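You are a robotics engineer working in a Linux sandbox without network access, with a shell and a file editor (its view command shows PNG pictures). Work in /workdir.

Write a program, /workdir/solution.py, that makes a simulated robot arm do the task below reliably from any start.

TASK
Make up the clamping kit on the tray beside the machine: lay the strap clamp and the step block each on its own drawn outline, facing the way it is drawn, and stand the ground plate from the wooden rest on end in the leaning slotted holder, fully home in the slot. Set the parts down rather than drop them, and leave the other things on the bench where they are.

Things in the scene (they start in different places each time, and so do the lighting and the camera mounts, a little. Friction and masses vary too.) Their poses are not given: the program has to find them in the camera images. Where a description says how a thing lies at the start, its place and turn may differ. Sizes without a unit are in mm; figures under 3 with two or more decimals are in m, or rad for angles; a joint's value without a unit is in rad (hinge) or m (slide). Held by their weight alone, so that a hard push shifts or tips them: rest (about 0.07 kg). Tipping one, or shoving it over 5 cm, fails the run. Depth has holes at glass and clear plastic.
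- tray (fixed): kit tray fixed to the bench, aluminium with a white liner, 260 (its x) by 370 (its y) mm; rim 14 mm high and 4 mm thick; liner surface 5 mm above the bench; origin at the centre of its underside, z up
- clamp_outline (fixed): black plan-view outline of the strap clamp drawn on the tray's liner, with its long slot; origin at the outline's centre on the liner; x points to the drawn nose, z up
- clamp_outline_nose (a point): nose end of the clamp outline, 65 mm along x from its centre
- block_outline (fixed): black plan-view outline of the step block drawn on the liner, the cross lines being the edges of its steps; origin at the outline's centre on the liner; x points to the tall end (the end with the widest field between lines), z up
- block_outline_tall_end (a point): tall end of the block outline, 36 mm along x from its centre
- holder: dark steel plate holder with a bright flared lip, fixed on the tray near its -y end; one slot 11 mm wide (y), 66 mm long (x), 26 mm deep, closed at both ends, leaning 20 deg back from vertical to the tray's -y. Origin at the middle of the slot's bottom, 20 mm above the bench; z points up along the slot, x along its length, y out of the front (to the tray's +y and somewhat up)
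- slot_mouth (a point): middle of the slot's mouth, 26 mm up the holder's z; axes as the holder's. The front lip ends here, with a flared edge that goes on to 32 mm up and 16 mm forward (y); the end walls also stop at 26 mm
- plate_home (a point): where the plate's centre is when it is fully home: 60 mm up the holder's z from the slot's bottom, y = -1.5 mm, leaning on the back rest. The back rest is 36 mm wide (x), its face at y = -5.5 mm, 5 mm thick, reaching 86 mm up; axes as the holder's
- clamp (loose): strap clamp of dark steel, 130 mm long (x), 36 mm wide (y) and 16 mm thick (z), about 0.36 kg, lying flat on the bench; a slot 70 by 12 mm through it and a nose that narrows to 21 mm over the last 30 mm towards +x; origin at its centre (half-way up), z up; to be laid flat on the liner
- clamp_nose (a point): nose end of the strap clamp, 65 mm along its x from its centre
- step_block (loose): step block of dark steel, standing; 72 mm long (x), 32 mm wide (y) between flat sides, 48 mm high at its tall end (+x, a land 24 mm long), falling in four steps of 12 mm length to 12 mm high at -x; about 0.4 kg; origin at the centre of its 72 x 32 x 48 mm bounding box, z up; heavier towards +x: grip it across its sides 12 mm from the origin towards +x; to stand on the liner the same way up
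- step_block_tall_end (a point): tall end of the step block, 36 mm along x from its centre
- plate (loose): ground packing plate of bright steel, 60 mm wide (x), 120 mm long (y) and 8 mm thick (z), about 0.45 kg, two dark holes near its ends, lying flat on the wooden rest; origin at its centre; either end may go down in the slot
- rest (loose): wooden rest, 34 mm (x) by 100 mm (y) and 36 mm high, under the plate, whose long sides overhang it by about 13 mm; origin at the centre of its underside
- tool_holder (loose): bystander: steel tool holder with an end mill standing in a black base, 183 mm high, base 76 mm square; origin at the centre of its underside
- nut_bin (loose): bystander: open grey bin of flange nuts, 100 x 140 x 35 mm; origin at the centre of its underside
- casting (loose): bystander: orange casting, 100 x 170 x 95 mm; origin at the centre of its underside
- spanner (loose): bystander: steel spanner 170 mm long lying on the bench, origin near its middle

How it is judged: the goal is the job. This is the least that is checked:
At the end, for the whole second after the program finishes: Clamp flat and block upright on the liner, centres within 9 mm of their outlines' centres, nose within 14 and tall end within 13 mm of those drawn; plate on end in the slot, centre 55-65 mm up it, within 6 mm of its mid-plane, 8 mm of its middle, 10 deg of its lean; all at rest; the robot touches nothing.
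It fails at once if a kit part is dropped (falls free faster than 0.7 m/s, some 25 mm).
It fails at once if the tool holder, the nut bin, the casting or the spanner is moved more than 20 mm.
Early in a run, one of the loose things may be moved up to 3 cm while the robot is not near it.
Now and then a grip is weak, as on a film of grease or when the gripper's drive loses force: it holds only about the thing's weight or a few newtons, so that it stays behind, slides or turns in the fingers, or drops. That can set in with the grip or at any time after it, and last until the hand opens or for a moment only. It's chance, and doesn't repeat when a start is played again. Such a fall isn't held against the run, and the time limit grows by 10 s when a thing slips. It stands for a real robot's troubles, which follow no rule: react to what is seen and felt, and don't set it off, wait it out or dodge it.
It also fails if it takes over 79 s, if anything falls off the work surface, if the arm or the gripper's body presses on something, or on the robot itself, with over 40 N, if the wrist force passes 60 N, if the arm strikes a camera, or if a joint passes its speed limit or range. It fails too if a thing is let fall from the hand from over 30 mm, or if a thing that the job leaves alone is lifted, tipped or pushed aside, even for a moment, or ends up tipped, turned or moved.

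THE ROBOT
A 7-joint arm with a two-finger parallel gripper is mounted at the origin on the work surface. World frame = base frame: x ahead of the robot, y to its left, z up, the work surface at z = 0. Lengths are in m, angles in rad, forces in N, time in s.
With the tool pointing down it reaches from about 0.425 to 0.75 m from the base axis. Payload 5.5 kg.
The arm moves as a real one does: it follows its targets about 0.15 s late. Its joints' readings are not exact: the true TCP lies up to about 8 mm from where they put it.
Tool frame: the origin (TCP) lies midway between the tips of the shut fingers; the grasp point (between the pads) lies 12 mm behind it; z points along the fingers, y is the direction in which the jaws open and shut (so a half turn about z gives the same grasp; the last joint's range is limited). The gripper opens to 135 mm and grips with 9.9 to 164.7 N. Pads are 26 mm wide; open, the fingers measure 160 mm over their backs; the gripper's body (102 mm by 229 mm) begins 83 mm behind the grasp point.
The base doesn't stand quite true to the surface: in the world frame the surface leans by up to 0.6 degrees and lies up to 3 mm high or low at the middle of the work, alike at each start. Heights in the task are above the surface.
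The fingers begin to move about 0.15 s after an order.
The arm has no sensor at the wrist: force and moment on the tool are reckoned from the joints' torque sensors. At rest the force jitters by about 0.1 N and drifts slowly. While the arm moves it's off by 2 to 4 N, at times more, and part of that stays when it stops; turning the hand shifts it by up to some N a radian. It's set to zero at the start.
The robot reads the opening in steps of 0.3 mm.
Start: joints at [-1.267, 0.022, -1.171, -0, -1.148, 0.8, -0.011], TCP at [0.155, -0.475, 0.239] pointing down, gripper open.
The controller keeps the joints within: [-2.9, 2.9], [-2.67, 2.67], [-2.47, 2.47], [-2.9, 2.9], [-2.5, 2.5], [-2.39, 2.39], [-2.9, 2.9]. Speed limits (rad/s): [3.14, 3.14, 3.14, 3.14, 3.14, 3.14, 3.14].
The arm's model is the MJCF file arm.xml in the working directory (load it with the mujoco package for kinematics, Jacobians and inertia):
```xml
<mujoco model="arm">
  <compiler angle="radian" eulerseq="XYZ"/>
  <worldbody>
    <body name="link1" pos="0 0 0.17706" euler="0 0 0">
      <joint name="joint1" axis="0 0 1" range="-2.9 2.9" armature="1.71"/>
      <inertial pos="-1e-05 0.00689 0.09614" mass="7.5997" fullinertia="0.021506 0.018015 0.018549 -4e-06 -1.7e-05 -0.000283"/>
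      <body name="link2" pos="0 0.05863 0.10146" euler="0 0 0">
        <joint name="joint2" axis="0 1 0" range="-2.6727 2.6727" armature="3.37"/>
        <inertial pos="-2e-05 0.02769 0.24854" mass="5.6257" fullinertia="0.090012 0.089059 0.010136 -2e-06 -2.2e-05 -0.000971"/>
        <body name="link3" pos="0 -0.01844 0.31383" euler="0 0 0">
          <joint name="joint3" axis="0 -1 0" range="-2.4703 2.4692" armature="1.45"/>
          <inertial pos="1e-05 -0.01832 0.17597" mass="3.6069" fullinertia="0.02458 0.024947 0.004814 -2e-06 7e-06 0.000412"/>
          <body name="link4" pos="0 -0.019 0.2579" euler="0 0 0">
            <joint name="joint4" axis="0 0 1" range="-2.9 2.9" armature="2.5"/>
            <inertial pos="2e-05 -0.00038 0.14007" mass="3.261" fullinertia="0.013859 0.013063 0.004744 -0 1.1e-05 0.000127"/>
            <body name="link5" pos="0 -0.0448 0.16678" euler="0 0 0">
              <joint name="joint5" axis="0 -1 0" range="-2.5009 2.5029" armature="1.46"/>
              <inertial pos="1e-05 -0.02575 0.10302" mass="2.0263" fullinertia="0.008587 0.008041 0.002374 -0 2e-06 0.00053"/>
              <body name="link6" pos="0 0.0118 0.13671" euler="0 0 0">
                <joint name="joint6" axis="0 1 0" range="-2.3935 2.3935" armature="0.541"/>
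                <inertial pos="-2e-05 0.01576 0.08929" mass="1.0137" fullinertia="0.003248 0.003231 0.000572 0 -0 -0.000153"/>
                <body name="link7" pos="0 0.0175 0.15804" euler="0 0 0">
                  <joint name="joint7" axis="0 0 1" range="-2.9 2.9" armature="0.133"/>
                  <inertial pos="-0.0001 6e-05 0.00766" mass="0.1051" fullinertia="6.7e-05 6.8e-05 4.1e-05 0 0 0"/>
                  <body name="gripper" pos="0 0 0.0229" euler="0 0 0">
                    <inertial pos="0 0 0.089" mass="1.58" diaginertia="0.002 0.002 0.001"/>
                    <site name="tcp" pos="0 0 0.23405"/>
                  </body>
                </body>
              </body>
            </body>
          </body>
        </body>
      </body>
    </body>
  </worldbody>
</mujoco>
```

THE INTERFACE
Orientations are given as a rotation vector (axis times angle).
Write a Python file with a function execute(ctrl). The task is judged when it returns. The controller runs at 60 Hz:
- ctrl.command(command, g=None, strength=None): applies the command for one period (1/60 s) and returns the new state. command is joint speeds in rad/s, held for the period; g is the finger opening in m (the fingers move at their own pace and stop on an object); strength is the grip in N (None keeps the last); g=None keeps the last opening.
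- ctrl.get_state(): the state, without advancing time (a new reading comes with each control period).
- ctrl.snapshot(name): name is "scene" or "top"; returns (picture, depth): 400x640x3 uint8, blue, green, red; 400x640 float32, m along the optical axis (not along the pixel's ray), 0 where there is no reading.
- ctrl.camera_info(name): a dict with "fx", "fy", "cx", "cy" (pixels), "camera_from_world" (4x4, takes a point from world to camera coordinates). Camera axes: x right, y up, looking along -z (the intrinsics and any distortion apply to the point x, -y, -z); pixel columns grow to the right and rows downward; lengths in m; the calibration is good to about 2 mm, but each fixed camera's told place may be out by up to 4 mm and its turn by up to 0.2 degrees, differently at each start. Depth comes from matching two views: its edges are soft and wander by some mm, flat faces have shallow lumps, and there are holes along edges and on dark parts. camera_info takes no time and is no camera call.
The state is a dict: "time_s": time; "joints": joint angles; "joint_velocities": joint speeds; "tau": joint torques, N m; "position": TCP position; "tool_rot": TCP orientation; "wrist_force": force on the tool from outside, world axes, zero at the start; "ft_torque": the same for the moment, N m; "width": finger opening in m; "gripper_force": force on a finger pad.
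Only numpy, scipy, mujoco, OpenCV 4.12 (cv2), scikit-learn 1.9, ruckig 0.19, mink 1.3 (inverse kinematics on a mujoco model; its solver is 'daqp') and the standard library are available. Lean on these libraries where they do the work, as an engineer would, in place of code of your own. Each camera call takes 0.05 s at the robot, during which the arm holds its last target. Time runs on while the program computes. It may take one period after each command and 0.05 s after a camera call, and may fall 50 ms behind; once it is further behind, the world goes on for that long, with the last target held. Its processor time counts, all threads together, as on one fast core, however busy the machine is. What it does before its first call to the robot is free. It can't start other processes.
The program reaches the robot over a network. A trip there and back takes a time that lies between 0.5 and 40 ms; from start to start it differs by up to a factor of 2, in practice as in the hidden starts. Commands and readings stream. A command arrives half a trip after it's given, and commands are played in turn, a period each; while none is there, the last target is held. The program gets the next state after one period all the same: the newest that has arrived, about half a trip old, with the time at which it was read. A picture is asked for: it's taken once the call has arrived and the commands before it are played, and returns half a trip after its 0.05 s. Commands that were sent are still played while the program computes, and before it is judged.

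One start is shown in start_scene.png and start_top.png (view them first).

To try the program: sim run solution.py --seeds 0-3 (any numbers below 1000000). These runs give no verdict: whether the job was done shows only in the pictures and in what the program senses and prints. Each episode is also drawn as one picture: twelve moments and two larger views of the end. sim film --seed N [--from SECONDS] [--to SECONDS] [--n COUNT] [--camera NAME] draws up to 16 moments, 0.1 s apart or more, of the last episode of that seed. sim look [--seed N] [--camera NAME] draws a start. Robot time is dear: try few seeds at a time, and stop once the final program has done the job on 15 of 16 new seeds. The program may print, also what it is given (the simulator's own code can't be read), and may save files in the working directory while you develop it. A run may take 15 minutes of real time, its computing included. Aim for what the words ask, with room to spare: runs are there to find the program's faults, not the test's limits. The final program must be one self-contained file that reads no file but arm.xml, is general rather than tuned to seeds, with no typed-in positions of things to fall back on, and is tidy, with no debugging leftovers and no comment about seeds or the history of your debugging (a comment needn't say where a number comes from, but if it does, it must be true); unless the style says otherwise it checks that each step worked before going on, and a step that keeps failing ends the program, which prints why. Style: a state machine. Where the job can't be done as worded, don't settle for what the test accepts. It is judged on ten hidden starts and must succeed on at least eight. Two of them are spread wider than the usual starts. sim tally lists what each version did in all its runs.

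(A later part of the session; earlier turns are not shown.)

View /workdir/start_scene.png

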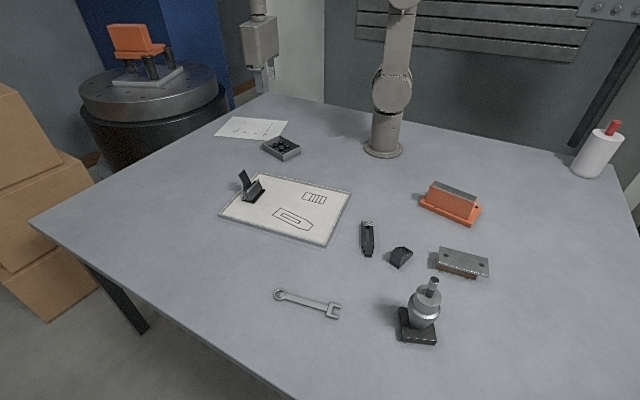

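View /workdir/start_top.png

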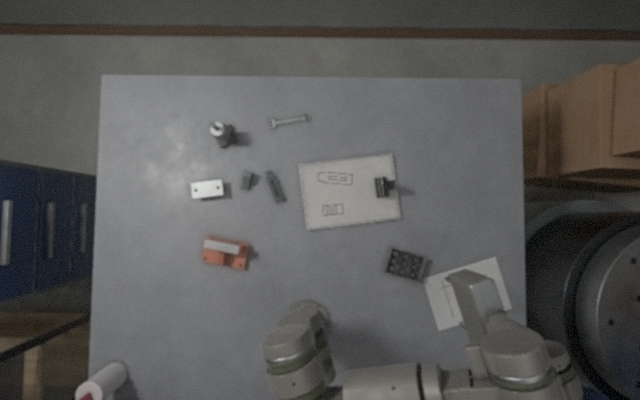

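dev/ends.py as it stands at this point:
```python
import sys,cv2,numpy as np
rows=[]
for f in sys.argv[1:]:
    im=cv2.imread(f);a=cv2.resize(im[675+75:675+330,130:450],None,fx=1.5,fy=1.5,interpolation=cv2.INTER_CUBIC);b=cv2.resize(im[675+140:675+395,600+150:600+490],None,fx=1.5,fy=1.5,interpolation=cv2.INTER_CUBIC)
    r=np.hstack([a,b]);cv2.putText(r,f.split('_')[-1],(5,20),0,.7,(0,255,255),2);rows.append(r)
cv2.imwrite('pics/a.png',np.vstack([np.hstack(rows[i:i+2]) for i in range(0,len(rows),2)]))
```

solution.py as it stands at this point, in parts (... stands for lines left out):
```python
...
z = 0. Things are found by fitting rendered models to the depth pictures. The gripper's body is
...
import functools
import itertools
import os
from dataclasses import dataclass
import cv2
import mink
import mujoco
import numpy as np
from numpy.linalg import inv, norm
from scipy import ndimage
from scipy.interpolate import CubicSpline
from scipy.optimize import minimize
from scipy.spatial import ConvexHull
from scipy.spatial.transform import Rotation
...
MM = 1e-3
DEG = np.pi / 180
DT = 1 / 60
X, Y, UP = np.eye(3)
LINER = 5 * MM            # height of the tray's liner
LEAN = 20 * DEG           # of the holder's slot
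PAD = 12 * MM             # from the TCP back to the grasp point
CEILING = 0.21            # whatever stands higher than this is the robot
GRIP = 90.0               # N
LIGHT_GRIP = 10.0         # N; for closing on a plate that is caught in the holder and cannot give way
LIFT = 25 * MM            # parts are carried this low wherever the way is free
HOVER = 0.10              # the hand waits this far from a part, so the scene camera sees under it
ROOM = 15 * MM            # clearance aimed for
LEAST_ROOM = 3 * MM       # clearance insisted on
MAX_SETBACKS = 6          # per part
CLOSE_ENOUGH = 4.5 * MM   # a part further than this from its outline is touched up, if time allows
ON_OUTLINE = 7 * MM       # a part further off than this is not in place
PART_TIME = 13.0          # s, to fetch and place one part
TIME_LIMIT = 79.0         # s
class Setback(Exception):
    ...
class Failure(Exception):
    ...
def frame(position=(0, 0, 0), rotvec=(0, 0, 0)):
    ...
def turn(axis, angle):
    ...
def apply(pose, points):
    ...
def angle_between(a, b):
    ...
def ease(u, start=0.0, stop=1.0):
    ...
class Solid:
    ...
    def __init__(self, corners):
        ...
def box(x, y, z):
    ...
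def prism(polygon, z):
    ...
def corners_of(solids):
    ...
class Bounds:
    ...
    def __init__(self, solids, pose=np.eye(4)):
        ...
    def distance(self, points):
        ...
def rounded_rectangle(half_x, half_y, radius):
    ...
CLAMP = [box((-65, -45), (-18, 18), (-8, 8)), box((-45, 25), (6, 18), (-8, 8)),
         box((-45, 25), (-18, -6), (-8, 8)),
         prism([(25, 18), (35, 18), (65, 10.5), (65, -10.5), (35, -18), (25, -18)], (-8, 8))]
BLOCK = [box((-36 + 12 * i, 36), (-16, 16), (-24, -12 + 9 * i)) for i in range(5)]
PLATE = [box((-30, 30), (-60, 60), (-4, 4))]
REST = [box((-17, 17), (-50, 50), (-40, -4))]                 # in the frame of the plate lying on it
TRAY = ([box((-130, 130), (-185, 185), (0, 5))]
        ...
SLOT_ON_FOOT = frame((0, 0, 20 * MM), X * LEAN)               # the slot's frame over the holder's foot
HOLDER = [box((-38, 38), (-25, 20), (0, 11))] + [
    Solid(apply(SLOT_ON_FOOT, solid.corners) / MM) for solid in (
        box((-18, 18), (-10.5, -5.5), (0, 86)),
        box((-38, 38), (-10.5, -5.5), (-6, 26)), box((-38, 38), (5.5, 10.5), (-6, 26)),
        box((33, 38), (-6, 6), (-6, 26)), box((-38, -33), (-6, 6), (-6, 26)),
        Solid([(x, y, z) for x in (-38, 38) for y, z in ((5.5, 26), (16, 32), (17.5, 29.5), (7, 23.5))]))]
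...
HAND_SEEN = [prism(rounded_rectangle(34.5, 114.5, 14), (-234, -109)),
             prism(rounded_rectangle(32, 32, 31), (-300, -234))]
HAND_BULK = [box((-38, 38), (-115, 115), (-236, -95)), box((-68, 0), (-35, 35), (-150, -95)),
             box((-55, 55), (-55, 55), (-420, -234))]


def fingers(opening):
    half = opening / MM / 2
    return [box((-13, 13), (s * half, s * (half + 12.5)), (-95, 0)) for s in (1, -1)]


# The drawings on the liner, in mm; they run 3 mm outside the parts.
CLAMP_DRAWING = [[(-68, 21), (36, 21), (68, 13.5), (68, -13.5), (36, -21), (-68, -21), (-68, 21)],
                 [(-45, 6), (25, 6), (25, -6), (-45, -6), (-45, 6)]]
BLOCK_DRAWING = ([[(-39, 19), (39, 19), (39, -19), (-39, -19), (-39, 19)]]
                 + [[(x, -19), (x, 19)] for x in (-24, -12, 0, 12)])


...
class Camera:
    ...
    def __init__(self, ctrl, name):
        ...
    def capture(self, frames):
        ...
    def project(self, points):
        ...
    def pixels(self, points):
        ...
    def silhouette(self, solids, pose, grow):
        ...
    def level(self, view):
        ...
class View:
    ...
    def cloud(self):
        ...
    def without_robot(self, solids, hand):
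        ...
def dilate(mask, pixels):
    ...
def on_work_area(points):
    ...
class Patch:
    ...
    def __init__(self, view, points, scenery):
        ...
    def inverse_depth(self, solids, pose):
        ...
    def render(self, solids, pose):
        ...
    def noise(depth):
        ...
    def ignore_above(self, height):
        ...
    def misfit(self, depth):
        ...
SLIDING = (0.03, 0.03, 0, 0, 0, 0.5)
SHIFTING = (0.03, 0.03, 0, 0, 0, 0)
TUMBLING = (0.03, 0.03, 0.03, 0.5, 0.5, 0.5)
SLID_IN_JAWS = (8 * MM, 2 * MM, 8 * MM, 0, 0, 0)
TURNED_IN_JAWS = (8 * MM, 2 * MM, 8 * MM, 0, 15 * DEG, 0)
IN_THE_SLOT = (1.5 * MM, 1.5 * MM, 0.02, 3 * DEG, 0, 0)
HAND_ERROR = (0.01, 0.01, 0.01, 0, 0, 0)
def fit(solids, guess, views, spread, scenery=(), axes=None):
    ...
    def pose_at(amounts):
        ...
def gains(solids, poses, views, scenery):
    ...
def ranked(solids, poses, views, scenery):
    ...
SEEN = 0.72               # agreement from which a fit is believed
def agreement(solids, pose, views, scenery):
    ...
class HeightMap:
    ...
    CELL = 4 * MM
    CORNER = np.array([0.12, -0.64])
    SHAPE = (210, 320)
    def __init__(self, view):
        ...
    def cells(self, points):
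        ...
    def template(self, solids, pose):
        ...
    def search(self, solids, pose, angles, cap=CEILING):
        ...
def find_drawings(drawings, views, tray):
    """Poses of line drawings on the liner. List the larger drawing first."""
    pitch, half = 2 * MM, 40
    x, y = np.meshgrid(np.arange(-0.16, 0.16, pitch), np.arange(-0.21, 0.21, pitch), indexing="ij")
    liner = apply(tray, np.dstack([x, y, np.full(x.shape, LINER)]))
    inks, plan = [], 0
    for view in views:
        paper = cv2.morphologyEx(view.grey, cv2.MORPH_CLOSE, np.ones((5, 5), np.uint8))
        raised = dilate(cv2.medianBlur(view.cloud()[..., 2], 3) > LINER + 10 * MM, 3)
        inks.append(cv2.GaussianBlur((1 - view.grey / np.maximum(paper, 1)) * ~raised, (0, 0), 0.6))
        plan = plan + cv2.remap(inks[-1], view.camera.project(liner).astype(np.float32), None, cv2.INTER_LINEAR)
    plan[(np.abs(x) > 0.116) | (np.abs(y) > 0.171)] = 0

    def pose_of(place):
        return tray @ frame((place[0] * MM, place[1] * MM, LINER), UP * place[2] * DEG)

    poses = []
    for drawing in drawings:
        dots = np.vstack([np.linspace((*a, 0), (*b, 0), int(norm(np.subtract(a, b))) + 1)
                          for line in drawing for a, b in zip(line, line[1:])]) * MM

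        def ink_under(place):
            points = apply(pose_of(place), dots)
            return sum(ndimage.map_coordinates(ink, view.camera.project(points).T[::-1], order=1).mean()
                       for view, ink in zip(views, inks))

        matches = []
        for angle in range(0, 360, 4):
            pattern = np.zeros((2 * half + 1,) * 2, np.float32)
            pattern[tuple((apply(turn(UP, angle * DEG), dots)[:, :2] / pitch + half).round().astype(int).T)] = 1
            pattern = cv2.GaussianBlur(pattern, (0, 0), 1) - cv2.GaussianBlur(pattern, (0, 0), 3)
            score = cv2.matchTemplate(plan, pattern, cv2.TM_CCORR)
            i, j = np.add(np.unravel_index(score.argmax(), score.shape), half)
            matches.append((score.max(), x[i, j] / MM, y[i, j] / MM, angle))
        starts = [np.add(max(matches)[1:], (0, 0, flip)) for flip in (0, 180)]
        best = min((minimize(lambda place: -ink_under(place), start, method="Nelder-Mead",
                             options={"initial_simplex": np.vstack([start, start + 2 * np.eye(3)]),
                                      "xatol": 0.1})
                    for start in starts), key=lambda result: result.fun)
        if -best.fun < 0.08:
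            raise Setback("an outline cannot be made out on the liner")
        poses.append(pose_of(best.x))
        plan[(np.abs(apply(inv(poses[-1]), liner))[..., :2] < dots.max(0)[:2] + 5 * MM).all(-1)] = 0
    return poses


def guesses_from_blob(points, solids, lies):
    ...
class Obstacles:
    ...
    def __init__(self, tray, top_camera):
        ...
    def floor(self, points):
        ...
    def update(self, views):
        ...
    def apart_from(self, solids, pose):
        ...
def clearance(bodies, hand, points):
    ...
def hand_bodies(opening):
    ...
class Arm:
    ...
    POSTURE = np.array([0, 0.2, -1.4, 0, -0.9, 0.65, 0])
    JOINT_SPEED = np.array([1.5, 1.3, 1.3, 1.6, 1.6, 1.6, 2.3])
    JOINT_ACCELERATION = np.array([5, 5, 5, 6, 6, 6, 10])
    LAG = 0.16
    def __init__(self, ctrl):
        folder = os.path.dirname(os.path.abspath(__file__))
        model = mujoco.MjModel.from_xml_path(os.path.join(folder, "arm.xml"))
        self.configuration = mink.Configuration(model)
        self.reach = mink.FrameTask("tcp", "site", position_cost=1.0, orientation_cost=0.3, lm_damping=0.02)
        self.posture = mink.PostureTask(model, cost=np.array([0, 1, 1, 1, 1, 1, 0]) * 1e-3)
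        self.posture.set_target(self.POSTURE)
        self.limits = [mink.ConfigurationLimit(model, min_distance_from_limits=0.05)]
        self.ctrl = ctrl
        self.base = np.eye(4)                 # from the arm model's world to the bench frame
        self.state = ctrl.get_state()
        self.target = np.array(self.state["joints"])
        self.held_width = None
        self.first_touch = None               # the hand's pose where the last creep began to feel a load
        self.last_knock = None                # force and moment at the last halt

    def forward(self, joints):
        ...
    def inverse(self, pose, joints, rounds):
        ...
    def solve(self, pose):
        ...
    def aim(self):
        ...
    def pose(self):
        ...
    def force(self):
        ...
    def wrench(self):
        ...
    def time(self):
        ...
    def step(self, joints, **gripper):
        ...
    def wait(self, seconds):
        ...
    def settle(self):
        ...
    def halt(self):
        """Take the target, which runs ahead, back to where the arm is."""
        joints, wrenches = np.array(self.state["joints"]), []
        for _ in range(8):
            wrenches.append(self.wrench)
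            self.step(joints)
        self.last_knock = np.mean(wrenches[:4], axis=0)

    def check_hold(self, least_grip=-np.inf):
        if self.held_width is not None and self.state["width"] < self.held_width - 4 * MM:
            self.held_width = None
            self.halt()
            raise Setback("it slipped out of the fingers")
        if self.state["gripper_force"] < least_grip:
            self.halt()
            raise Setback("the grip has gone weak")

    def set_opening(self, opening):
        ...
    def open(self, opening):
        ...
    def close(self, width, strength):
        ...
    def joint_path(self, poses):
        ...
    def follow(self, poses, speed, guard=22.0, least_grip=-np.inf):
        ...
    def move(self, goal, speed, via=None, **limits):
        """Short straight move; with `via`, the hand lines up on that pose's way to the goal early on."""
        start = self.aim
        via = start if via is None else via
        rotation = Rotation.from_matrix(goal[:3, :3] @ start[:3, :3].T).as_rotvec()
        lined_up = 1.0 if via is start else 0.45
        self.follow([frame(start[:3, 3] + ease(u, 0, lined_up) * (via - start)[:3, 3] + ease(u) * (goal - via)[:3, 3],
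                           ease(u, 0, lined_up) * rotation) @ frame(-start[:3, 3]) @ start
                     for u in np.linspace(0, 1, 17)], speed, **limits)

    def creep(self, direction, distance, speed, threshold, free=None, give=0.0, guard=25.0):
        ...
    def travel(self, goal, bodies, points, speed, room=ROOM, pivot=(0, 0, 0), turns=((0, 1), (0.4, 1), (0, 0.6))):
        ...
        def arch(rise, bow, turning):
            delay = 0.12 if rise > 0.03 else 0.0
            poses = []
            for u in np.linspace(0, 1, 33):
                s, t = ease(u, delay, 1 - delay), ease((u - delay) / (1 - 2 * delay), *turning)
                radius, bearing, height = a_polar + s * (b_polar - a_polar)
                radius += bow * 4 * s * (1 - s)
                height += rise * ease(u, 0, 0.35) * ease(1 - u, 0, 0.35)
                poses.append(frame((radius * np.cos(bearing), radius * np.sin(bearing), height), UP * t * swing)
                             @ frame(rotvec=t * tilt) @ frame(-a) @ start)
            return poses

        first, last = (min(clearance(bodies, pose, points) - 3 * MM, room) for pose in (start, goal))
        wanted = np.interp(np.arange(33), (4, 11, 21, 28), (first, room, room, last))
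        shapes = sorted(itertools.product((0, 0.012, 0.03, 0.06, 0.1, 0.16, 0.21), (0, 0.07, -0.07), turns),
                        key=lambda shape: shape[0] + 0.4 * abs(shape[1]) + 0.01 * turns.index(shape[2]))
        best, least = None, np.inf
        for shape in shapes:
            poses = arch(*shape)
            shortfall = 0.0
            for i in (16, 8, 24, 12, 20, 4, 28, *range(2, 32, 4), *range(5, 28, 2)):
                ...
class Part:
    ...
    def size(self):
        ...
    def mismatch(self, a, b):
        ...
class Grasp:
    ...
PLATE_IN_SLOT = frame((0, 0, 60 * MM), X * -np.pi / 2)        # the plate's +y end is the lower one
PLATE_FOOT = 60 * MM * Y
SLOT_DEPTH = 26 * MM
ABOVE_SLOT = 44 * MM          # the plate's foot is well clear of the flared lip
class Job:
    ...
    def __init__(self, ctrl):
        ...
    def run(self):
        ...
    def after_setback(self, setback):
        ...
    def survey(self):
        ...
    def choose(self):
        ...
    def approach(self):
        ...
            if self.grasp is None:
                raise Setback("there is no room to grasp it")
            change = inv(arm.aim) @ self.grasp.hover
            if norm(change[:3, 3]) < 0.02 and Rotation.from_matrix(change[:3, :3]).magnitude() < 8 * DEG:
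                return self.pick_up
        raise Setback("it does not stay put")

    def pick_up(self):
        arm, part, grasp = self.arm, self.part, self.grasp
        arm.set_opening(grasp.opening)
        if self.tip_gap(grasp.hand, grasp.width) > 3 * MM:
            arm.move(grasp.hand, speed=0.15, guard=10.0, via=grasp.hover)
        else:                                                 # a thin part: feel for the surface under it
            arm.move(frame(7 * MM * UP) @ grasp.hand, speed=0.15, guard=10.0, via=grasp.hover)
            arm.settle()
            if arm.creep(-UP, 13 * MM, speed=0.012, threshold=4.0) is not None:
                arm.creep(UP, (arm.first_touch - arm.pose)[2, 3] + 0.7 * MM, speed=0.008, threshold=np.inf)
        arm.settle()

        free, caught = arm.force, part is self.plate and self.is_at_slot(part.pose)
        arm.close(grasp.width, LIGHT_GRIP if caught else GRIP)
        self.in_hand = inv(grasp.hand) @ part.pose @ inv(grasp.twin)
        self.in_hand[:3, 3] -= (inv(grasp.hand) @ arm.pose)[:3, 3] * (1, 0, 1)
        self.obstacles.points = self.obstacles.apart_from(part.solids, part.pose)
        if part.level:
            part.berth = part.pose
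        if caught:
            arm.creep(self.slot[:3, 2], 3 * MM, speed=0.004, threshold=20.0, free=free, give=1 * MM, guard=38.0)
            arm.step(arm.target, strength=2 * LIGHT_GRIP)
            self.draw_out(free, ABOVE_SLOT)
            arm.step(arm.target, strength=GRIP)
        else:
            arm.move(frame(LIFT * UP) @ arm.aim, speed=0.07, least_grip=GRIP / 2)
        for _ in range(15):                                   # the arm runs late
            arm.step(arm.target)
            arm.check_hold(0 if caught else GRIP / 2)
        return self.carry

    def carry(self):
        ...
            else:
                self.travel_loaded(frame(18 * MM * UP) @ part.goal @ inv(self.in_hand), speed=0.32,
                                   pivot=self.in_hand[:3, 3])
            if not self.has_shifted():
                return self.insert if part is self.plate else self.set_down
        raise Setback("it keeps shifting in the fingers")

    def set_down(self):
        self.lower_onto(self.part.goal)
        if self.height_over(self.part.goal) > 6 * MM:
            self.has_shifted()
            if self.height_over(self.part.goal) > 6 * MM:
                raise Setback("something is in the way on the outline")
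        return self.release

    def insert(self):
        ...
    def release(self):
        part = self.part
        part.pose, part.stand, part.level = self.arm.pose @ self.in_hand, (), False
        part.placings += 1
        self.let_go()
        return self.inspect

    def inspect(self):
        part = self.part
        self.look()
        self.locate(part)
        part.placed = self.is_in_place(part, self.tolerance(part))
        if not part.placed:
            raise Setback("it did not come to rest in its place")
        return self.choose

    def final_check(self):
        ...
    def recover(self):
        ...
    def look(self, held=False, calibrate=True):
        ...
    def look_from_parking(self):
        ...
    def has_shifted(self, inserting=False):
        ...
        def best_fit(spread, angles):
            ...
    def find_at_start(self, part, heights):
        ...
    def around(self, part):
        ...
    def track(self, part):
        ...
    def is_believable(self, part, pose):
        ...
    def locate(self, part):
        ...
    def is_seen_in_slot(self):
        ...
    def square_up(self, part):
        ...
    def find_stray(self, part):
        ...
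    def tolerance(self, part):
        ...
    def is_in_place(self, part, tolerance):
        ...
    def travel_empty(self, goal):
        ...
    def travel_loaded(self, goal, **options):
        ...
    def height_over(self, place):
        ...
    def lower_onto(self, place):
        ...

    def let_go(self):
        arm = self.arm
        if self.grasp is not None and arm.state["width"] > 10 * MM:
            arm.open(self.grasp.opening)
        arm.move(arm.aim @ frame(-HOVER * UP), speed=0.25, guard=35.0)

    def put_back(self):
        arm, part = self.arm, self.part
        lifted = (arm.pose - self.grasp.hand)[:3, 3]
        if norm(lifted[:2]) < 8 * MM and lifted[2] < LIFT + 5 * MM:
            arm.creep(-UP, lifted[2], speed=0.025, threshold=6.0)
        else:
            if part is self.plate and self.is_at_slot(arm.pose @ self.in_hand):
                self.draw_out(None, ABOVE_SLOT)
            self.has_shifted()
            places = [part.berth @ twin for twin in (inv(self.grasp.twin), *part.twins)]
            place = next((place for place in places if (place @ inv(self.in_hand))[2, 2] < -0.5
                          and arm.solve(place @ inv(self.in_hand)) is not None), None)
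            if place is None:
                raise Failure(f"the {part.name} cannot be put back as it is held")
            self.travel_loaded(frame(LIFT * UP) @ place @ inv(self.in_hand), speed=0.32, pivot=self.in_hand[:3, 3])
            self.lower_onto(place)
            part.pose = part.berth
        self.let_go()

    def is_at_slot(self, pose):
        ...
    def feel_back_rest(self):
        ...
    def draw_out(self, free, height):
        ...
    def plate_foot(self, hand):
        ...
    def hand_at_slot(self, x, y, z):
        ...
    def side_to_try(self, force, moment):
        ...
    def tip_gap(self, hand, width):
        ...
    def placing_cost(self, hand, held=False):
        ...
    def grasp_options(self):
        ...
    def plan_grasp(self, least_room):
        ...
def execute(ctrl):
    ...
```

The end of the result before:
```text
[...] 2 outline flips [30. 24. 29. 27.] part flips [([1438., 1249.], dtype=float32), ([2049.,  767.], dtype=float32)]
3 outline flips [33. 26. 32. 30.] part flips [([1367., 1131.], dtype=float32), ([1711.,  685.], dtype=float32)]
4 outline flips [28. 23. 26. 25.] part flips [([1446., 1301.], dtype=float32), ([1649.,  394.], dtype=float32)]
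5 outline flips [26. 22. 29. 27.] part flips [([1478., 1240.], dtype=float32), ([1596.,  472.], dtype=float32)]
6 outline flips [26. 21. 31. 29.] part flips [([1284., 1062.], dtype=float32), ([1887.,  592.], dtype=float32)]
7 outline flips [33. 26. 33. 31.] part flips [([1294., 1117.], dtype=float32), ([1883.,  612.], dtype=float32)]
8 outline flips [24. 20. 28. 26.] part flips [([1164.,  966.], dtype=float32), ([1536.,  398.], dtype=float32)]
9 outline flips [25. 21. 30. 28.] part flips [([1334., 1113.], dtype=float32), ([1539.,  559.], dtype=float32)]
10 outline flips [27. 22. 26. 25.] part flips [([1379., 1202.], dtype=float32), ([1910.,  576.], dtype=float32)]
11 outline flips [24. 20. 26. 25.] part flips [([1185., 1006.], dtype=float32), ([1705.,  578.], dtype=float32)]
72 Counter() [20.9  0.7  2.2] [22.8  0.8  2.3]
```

```bash
cd /workdir; python3 - <<'E'
s=open('solution.py').read()
def rep(a,b,n=1):
    global s
    assert s.count(a)==n,(a,s.count(a))
    s=s.replace(a,b)
rep('''        folder = os.path.dirname(os.path.abspath(__file__))
        model = mujoco.MjModel.from_xml_path(os.path.join(folder, "arm.xml"))
''','''        folder = "." if os.path.exists("arm.xml") else os.path.dirname(os.path.abspath(__file__))
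        model = mujoco.MjModel.from_xml_path(os.path.join(folder, "arm.xml"))
''')
rep('''# The drawings on the liner, in mm; they run 3 mm outside the parts.''','''# The drawings on the liner, in mm; their outer lines run 3 mm outside the parts.''')
rep('''        self.follow([frame(start[:3, 3] + ease(u, 0, lined_up) * (via - start)[:3, 3] + ease(u) * (goal - via)[:3, 3],
                           ease(u, 0, lined_up) * rotation) @ frame(-start[:3, 3]) @ start
                     for u in np.linspace(0, 1, 17)], speed, **limits)
''','''        poses = []
        for u in np.linspace(0, 1, 17):
            early = ease(u, 0, lined_up)
            position = (start + early * (via - start) + ease(u) * (goal - via))[:3, 3]
            poses.append(frame(position, early * rotation) @ frame(-start[:3, 3]) @ start)
        self.follow(poses, speed, **limits)
''')
rep("    def check_hold(self, least_grip=-np.inf):\n",'''    def check_hold(self, least_grip=-np.inf):
        """Stop if the fingers have closed past the held part, or press on it with less than least_grip."""
''')
rep("            for i in (16, 8, 24, 12, 20, 4, 28, *range(2, 32, 4), *range(5, 28, 2)):","            for i in (16, 8, 24, 12, 20, 4, 28, *range(2, 32, 4), *range(5, 28, 2)):      # coarse to fine")
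rep("    def pick_up(self):\n",'''    def pick_up(self):
        """Go down, grip and lift; a grip that weakens on the way up stops the lift at once."""
''')
rep("    def set_down(self):\n",'''    def set_down(self):
        """Lower the part until the liner is felt."""
''')
rep("    def inspect(self):\n",'''    def inspect(self):
        """See that the part has come to rest where it should."""
''')
rep("    def put_back(self):\n",'''    def put_back(self):
        """Set the held part down where it came from."""
''')
open('solution.py','w').write(s)
import ast,re
t=ast.parse(s)
names=[n.name for n in ast.walk(t) if isinstance(n,(ast.FunctionDef,ast.ClassDef))]+[x.id for n in t.body if isinstance(n,ast.Assign) for x in ast.walk(n.targets[0]) if isinstance(x,ast.Name)]+[a.asname or a.name for n in t.body if isinstance(n,(ast.Import,ast.ImportFrom)) for a in n.names]
print('unused',[n for n in set(names) if len(re.findall(r'\b'+n+r'\b',s))<2],len(s.splitlines()),max(map(len,s.splitlines())))
E
sed -n '1,60p' solution.py; grep -n '#' solution.py | sed -n '12,80p' | cut -c1-150; md5sum solution.py; sim run solution.py --seeds 200-207
```

```text
unused ['execute'] 1392 117
"""Make up the clamping kit: strap clamp and step block onto their outlines, plate into its holder.

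Poses are 4x4 matrices in the bench frame: the frame the cameras see, levelled so that the bench is
z = 0. Things are found by fitting rendered models to the depth pictures. The gripper's body is
fitted in the same way before each grasp and each placement, which cancels the errors of both the
cameras and the joint readings. The last millimetres of a placement are done by touch.
"""
import functools
import itertools
import os
from dataclasses import dataclass

import cv2
import mink
import mujoco
import numpy as np
from numpy.linalg import inv, norm
from scipy import ndimage
from scipy.interpolate import CubicSpline
from scipy.optimize import minimize
from scipy.spatial import ConvexHull
from scipy.spatial.transform import Rotation

cv2.setNumThreads(1)

MM = 1e-3
DEG = np.pi / 180
DT = 1 / 60
X, Y, UP = np.eye(3)

LINER = 5 * MM            # height of the tray's liner
LEAN = 20 * DEG           # of the holder's slot
PAD = 12 * MM             # from the TCP back to the grasp point
CEILING = 0.21            # whatever stands higher than this is the robot
GRIP = 90.0               # N
LIGHT_GRIP = 10.0         # N; for closing on a plate that is caught in the holder and cannot give way
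LIFT = 25 * MM            # parts are carried this low wherever the way is free
HOVER = 0.10              # the hand waits this far from a part, so the scene camera sees under it
ROOM = 15 * MM            # clearance aimed for
LEAST_ROOM = 3 * MM       # clearance insisted on
MAX_SETBACKS = 6          # per part
CLOSE_ENOUGH = 4.5 * MM   # a part further than this from its outline is touched up, if time allows
ON_OUTLINE = 7 * MM       # a part further off than this is not in place
PART_TIME = 13.0          # s, to fetch and place one part
TIME_LIMIT = 79.0         # s


class Setback(Exception):
    """A step did not work, but may be tried again."""


class Failure(Exception):
    """The job cannot go on."""


# ---------------------------------------------------------------------------------------- geometry

def frame(position=(0, 0, 0), rotvec=(0, 0, 0)):
    pose = np.eye(4)
    pose[:3, :3] = cv2.Rodrigues(np.array(rotvec, float))[0]
42:CLOSE_ENOUGH = 4.5 * MM   # a part further than this from its outline is touched up, if time allows
43:ON_OUTLINE = 7 * MM       # a part further off than this is not in place
44:PART_TIME = 13.0          # s, to fetch and place one part
45:TIME_LIMIT = 79.0         # s
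56:# ---------------------------------------------------------------------------------------- geometry
126:REST = [box((-17, 17), (-50, 50), (-40, -4))]                 # in the frame of the plate lying on it
130:SLOT_ON_FOOT = frame((0, 0, 20 * MM), X * LEAN)               # the slot's frame over the holder's foot
138:# The gripper in the tool frame: as the cameras see it, and the room it needs.
150:# The drawings on the liner, in mm; their outer lines run 3 mm outside the parts.
157:# ------------------------------------------------------------------------------------------ vision
287:# How far a fit may stray from its first guess: (x, y, z, and turns about them); 0 holds an axis.
308:    prior = 20 * np.diag((sizes / np.array(spread)[free]) ** 2)   # some 20 pixels share each error
346:SEEN = 0.72               # agreement from which a fit is believed
492:            old = old[reading < apply(inv(view.camera.pose), old)[:, 2] - 0.015]    # still out of sight
495:            if view.camera is not self.top_camera:       # seen aslant, soft edges trail off behind things
524:# ------------------------------------------------------------------------------------------ motion
542:        self.base = np.eye(4)                 # from the arm model's world to the bench frame
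546:        self.first_touch = None               # the hand's pose where the last creep began to feel a load
547:        self.last_knock = None                # force and moment at the last halt
720:            # The joints stick when they start or reverse: push harder on any that falls behind.
735:        swing = (end - self.target) @ (1, 0, 0, 0, 0, 0, -1)     # the way round that joint 7 allows
761:            for i in (16, 8, 24, 12, 20, 4, 28, *range(2, 32, 4), *range(5, 28, 2)):      # coarse to fine
775:# ----------------------------------------------------------------------------------------- the job
781:    grips: list               # (jaw axis, grasp point in mm) in the part's frame, best first
782:    lies: list                # the ways it can come to lie
783:    twins: list               # turns that leave it looking the same
784:    stand: tuple = ()         # solids it lies on, which are fitted along with it
786:    berth: np.ndarray = None  # where it last lay level, and can be put back
788:    level: bool = True        # known to lie square on a level surface
805:    hand: np.ndarray          # the hand's pose at the part
809:    twin: np.ndarray          # which way round the part is to be placed
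812:PLATE_IN_SLOT = frame((0, 0, 60 * MM), X * -np.pi / 2)        # the plate's +y end is the lower one
815:ABOVE_SLOT = 44 * MM          # the plate's foot is well clear of the flared lip
867:    # -- states
879:        for camera, seen in zip(self.cameras, trays):         # make the cameras agree on the tray
897:        self.bare_depth = views[0].depth.copy()               # from above, without the kit
943:        else:                                                 # a thin part: feel for the surface under it
964:        for _ in range(15):                                   # the arm runs late
1036:        if self.arm.time > TIME_LIMIT - PART_TIME:             # too late to mend anything
1060:    # -- seeing
1104:        # A slide or a turn is believed only if it explains the views clearly better than none.
1115:        elif self.part is not self.plate:                     # sight and reckoning are about equally good
1230:    # -- handling
1286:        # Rubbing on the back rest does no harm, whereas the flared lip is too flat to guide the plate.
1319:            lean = np.arctan2(-local[1, 2], -local[2, 2]) - LEAN              # of the hand, to the front
1349:                    shallower = frame(short * moving[2, :3]) @ hand           # keeps the tips off the liner
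731c967dd70acd9a6c78ce76e25b01c8  solution.py
seed 200: ran (40.98 s, 1.68 s of it while the program computed)
  peaks (forces smoothed over 0.04 s; joint_speed as a share of its limit): {'wrist_N': 19.24, 'joint_speed': 0.72}
  printed:
    Kit made up after 39.5 s. Seen off centre: plate 2.4 mm, clamp 2.7 mm, step block 2.2 mm.
seed 201: ran (47.17 s, 2.24 s of it while the program computed)
  peaks (forces smoothed over 0.04 s; joint_speed as a share of its limit): {'wrist_N': 14.92, 'joint_speed': 0.72}
  printed:
    32.1 s, clamp: the grip has gone weak
    32.3 s, clamp: it slipped out of the fingers
    Kit made up after 45.7 s. Seen off centre: plate 2.5 mm, clamp 1.8 mm, step block 2.1 mm.
seed 202: ran (41.28 s, 1.71 s of it while the program computed)
  peaks (forces smoothed over 0.04 s; joint_speed as a share of its limit): {'wrist_N': 7.38, 'joint_speed': 0.71}
  printed:
    Kit made up after 39.8 s. Seen off centre: plate 3.2 mm, clamp 3.1 mm, step block 1.8 mm.
seed 203: ran (41.53 s, 1.82 s of it while the program computed)
  peaks (forces smoothed over 0.04 s; joint_speed as a share of its limit): {'wrist_N': 16.09, 'joint_speed': 0.38}
  printed:
    Kit made up after 40.1 s. Seen off centre: plate 2.5 mm, clamp 2.7 mm, step block 1.6 mm.
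seed 204: ran (41.07 s, 1.7 s of it while the program computed)
  peaks (forces smoothed over 0.04 s; joint_speed as a share of its limit): {'wrist_N': 17.38, 'joint_speed': 0.71}
  printed:
    Kit made up after 39.6 s. Seen off centre: plate 3.2 mm, clamp 1.6 mm, step block 1.4 mm.
seed 205: ran (42.17 s, 1.73 s of it while the program computed)
  peaks (forces smoothed over 0.04 s; joint_speed as a share of its limit): {'wrist_N': 20.61, 'joint_speed': 0.52}
  printed:
    Kit made up after 40.7 s. Seen off centre: plate 1.5 mm, clamp 2.5 mm, step block 1.4 mm.
seed 206: ran (41.48 s, 1.76 s of it while the program computed)
  peaks (forces smoothed over 0.04 s; joint_speed as a share of its limit): {'wrist_N': 13.14, 'joint_speed': 0.72}
  printed:
    Kit made up after 40.0 s. Seen off centre: plate 3.0 mm, clamp 1.2 mm, step block 1.3 mm.
seed 207: ran (41.79 s, 1.71 s of it while the program computed)
  peaks (forces smoothed over 0.04 s; joint_speed as a share of its limit): {'wrist_N': 12.68, 'joint_speed': 0.72}
  printed:
    Kit made up after 40.3 s. Seen off centre: plate 2.7 mm, clamp 3.3 mm, step block 2.1 mm.
seed 200 drawn, picture: /workdir/pics/film_65_200.png
seed 201 drawn, picture: /workdir/pics/film_65_201.png
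seed 202 drawn, picture: /workdir/pics/film_65_202.png
seed 203 drawn, picture: /workdir/pics/film_65_203.png
seed 204 drawn, picture: /workdir/pics/film_65_204.png
seed 205 drawn, picture: /workdir/pics/film_65_205.png
seed 206 drawn, picture: /workdir/pics/film_65_206.png
seed 207 drawn, picture: /workdir/pics/film_65_207.png
8 run
```

```bash
cd /workdir; grep -o '^ *def [a-z_]*' solution.py | sort | uniq -d; sim run solution.py --seeds 208-215 | grep -v drawn; python3 dev/ends.py pics/film_*_20[0-7].png; cp pics/a.png pics/c.png; python3 dev/ends.py pics/film_*_20[89].png pics/film_*_21[0-5].png; sim tally solution.py | tail -20; md5sum solution.py
```

View /workdir/pics/c.png

View /workdir/pics/a.png

```text
    def __init__
seed 208: ran (42.08 s, 1.78 s of it while the program computed)
  peaks (forces smoothed over 0.04 s; joint_speed as a share of its limit): {'wrist_N': 9.02, 'joint_speed': 0.72}
  printed:
    Kit made up after 40.6 s. Seen off centre: plate 2.7 mm, clamp 2.1 mm, step block 2.8 mm.
seed 209: ran (48.11 s, 1.93 s of it while the program computed)
  peaks (forces smoothed over 0.04 s; joint_speed as a share of its limit): {'wrist_N': 16.92, 'joint_speed': 0.72}
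  printed:
    20.5 s, step block: the grip has gone weak
    Kit made up after 46.6 s. Seen off centre: plate 2.9 mm, clamp 2.2 mm, step block 1.9 mm.
seed 210: ran (41.46 s, 1.77 s of it while the program computed)
  peaks (forces smoothed over 0.04 s; joint_speed as a share of its limit): {'wrist_N': 12.94, 'joint_speed': 0.71}
  printed:
    Kit made up after 40.0 s. Seen off centre: plate 3.5 mm, clamp 2.0 mm, step block 0.9 mm.
seed 211: ran (41.5 s, 1.72 s of it while the program computed)
  peaks (forces smoothed over 0.04 s; joint_speed as a share of its limit): {'wrist_N': 16.43, 'joint_speed': 0.58}
  printed:
    Kit made up after 40.0 s. Seen off centre: plate 3.5 mm, clamp 3.0 mm, step block 2.1 mm.
seed 212: ran (47.08 s, 2.21 s of it while the program computed)
  peaks (forces smoothed over 0.04 s; joint_speed as a share of its limit): {'wrist_N': 17.54, 'joint_speed': 0.72}
  printed:
    6.1 s, plate: the grip has gone weak
    Kit made up after 45.6 s. Seen off centre: plate 2.9 mm, clamp 0.8 mm, step block 1.6 mm.
seed 213: ran (42.83 s, 1.66 s of it while the program computed)
  peaks (forces smoothed over 0.04 s; joint_speed as a share of its limit): {'wrist_N': 18.14, 'joint_speed': 0.72}
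  printed:
    Kit made up after 41.4 s. Seen off centre: plate 3.0 mm, clamp 2.1 mm, step block 1.8 mm.
seed 214: ran (41.94 s, 1.85 s of it while the program computed)
  peaks (forces smoothed over 0.04 s; joint_speed as a share of its limit): {'wrist_N': 16.07, 'joint_speed': 0.71}
  printed:
    Kit made up after 40.5 s. Seen off centre: plate 2.9 mm, clamp 1.7 mm, step block 1.3 mm.
seed 215: ran (42.58 s, 1.95 s of it while the program computed)
  peaks (forces smoothed over 0.04 s; joint_speed as a share of its limit): {'wrist_N': 17.53, 'joint_speed': 0.72}
  printed:
    Kit made up after 41.1 s. Seen off centre: plate 2.5 mm, clamp 1.5 mm, step block 2.6 mm.
8 run
versions 1-4: 15 runs
version 5, dev/w.py: 1 runs, on seeds 1; peak wrist force 13 N, highest fall 0 mm, largest shift of a thing to be left alone 0 mm
version 6, dev/w.py: 4 runs, on seeds 2-5; peak wrist force 40 N, highest fall 0 mm, largest shift of a thing to be left alone 0 mm
version 7, dev/w.py: 5 runs, on seeds 4-8; peak wrist force 27 N, highest fall 0 mm, largest shift of a thing to be left alone 0 mm
version 8, dev/inj.py: 4 runs, on seeds 0,9-11; peak wrist force 40 N, highest fall 3 mm, largest shift of a thing to be left alone 0 mm
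version 9, dev/inj.py: 5 runs, on seeds 12-16; peak wrist force 36 N, highest fall 7 mm, largest shift of a thing to be left alone 35 mm
version 10, dev/inj.py: 3 runs, on seeds 12,14,16; peak wrist force 11 N, highest fall 0 mm, largest shift of a thing to be left alone 0 mm
version 11, dev/inj.py: 2 runs, on seeds 12,17; peak wrist force 15 N, highest fall 0 mm, largest shift of a thing to be left alone 0 mm
version 12, dev/inj.py: 6 runs, on seeds 12,16-19; peak wrist force 33 N, highest fall 0 mm, largest shift of a thing to be left alone 0 mm
version 13, dev/inj.py: 2 runs, on seeds 20-21; peak wrist force 18 N, highest fall 5 mm, largest shift of a thing to be left alone 0 mm
version 14, dev/inj.py: 2 runs, on seeds 22; peak wrist force 53 N, highest fall 0 mm, largest shift of a thing to be left alone 0 mm
version 15, solution.py: 8 runs, on seeds 100-107; peak wrist force 30 N, highest fall 0 mm, largest shift of a thing to be left alone 0 mm
version 16, solution.py as it stands: 16 runs, on seeds 200-215; peak wrist force 21 N, highest fall 6 mm, largest shift of a thing to be left alone 0 mm
731c967dd70acd9a6c78ce76e25b01c8  solution.py
```

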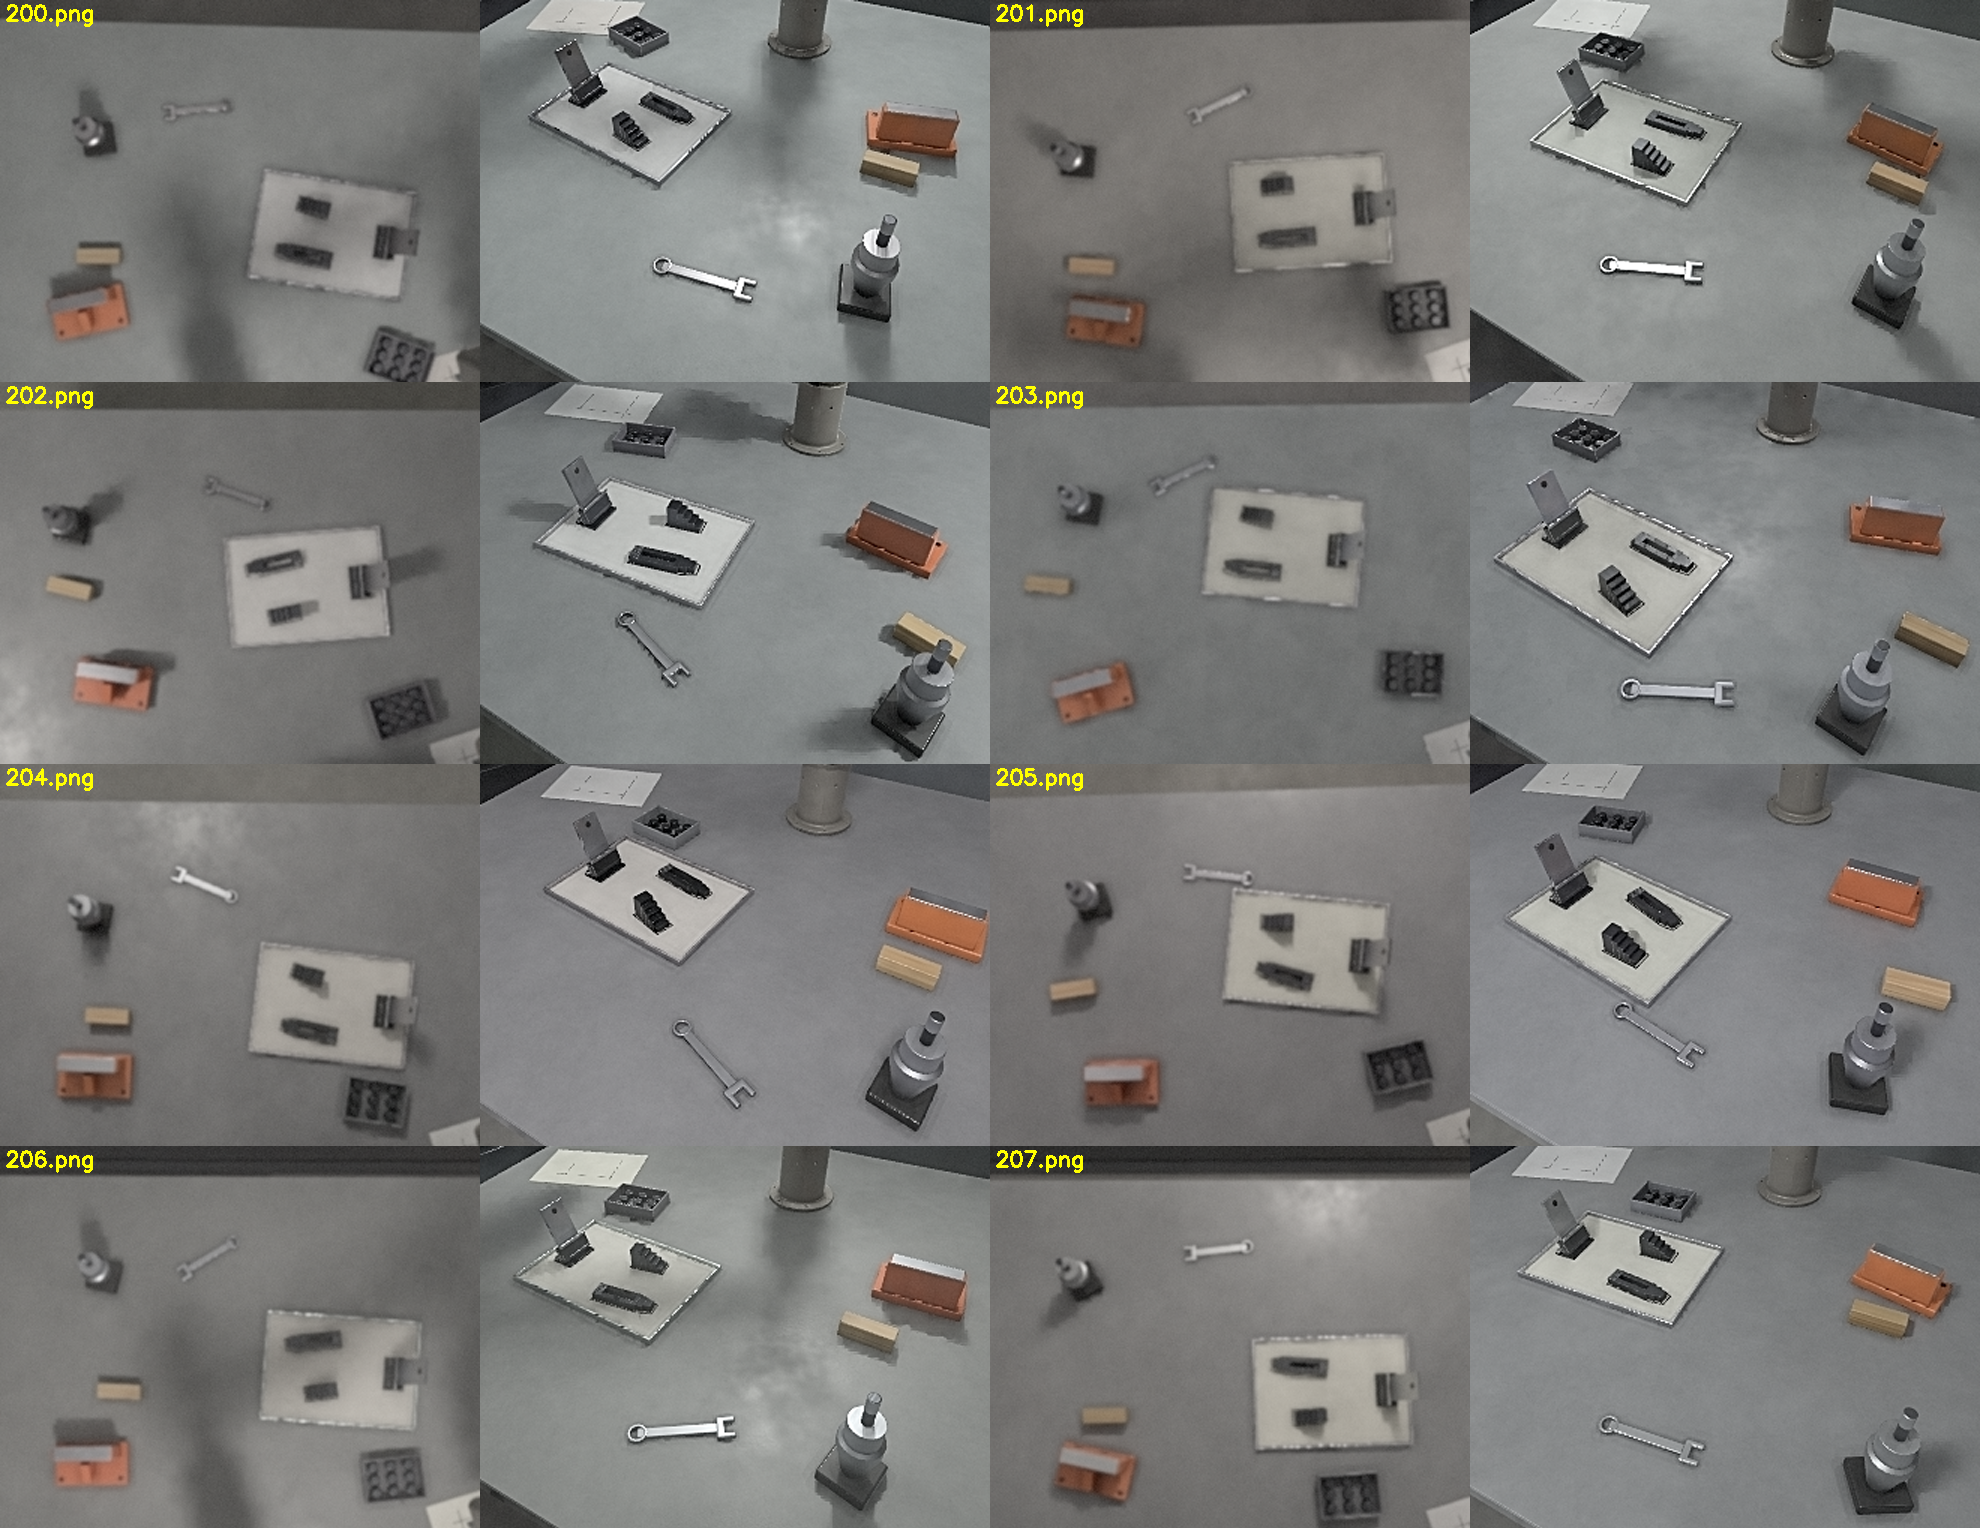

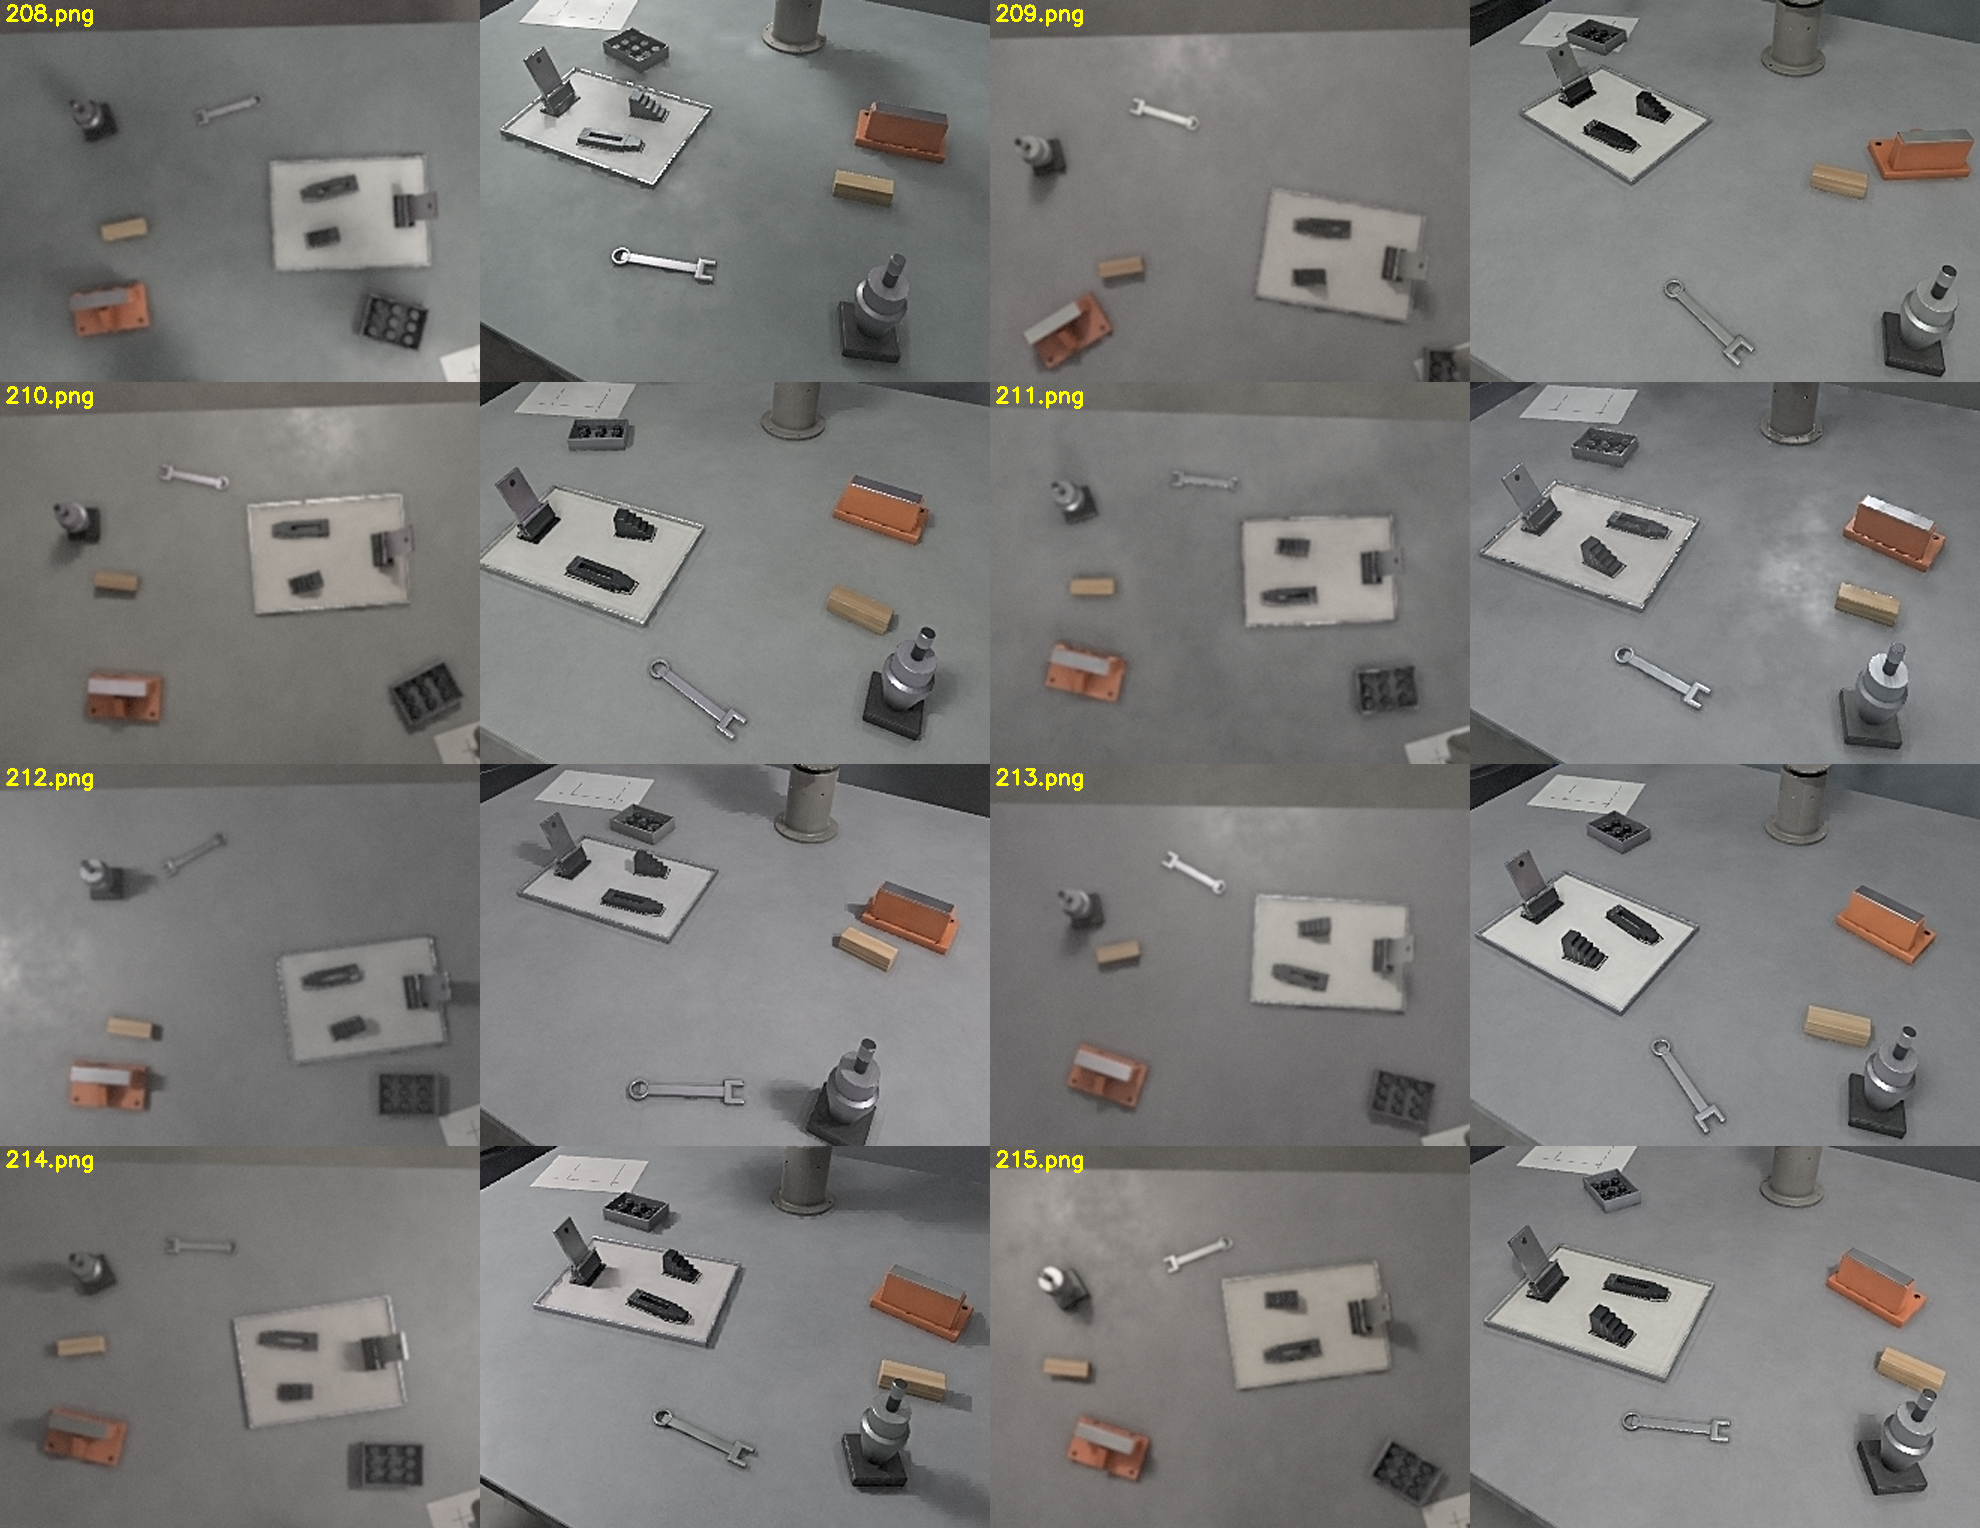

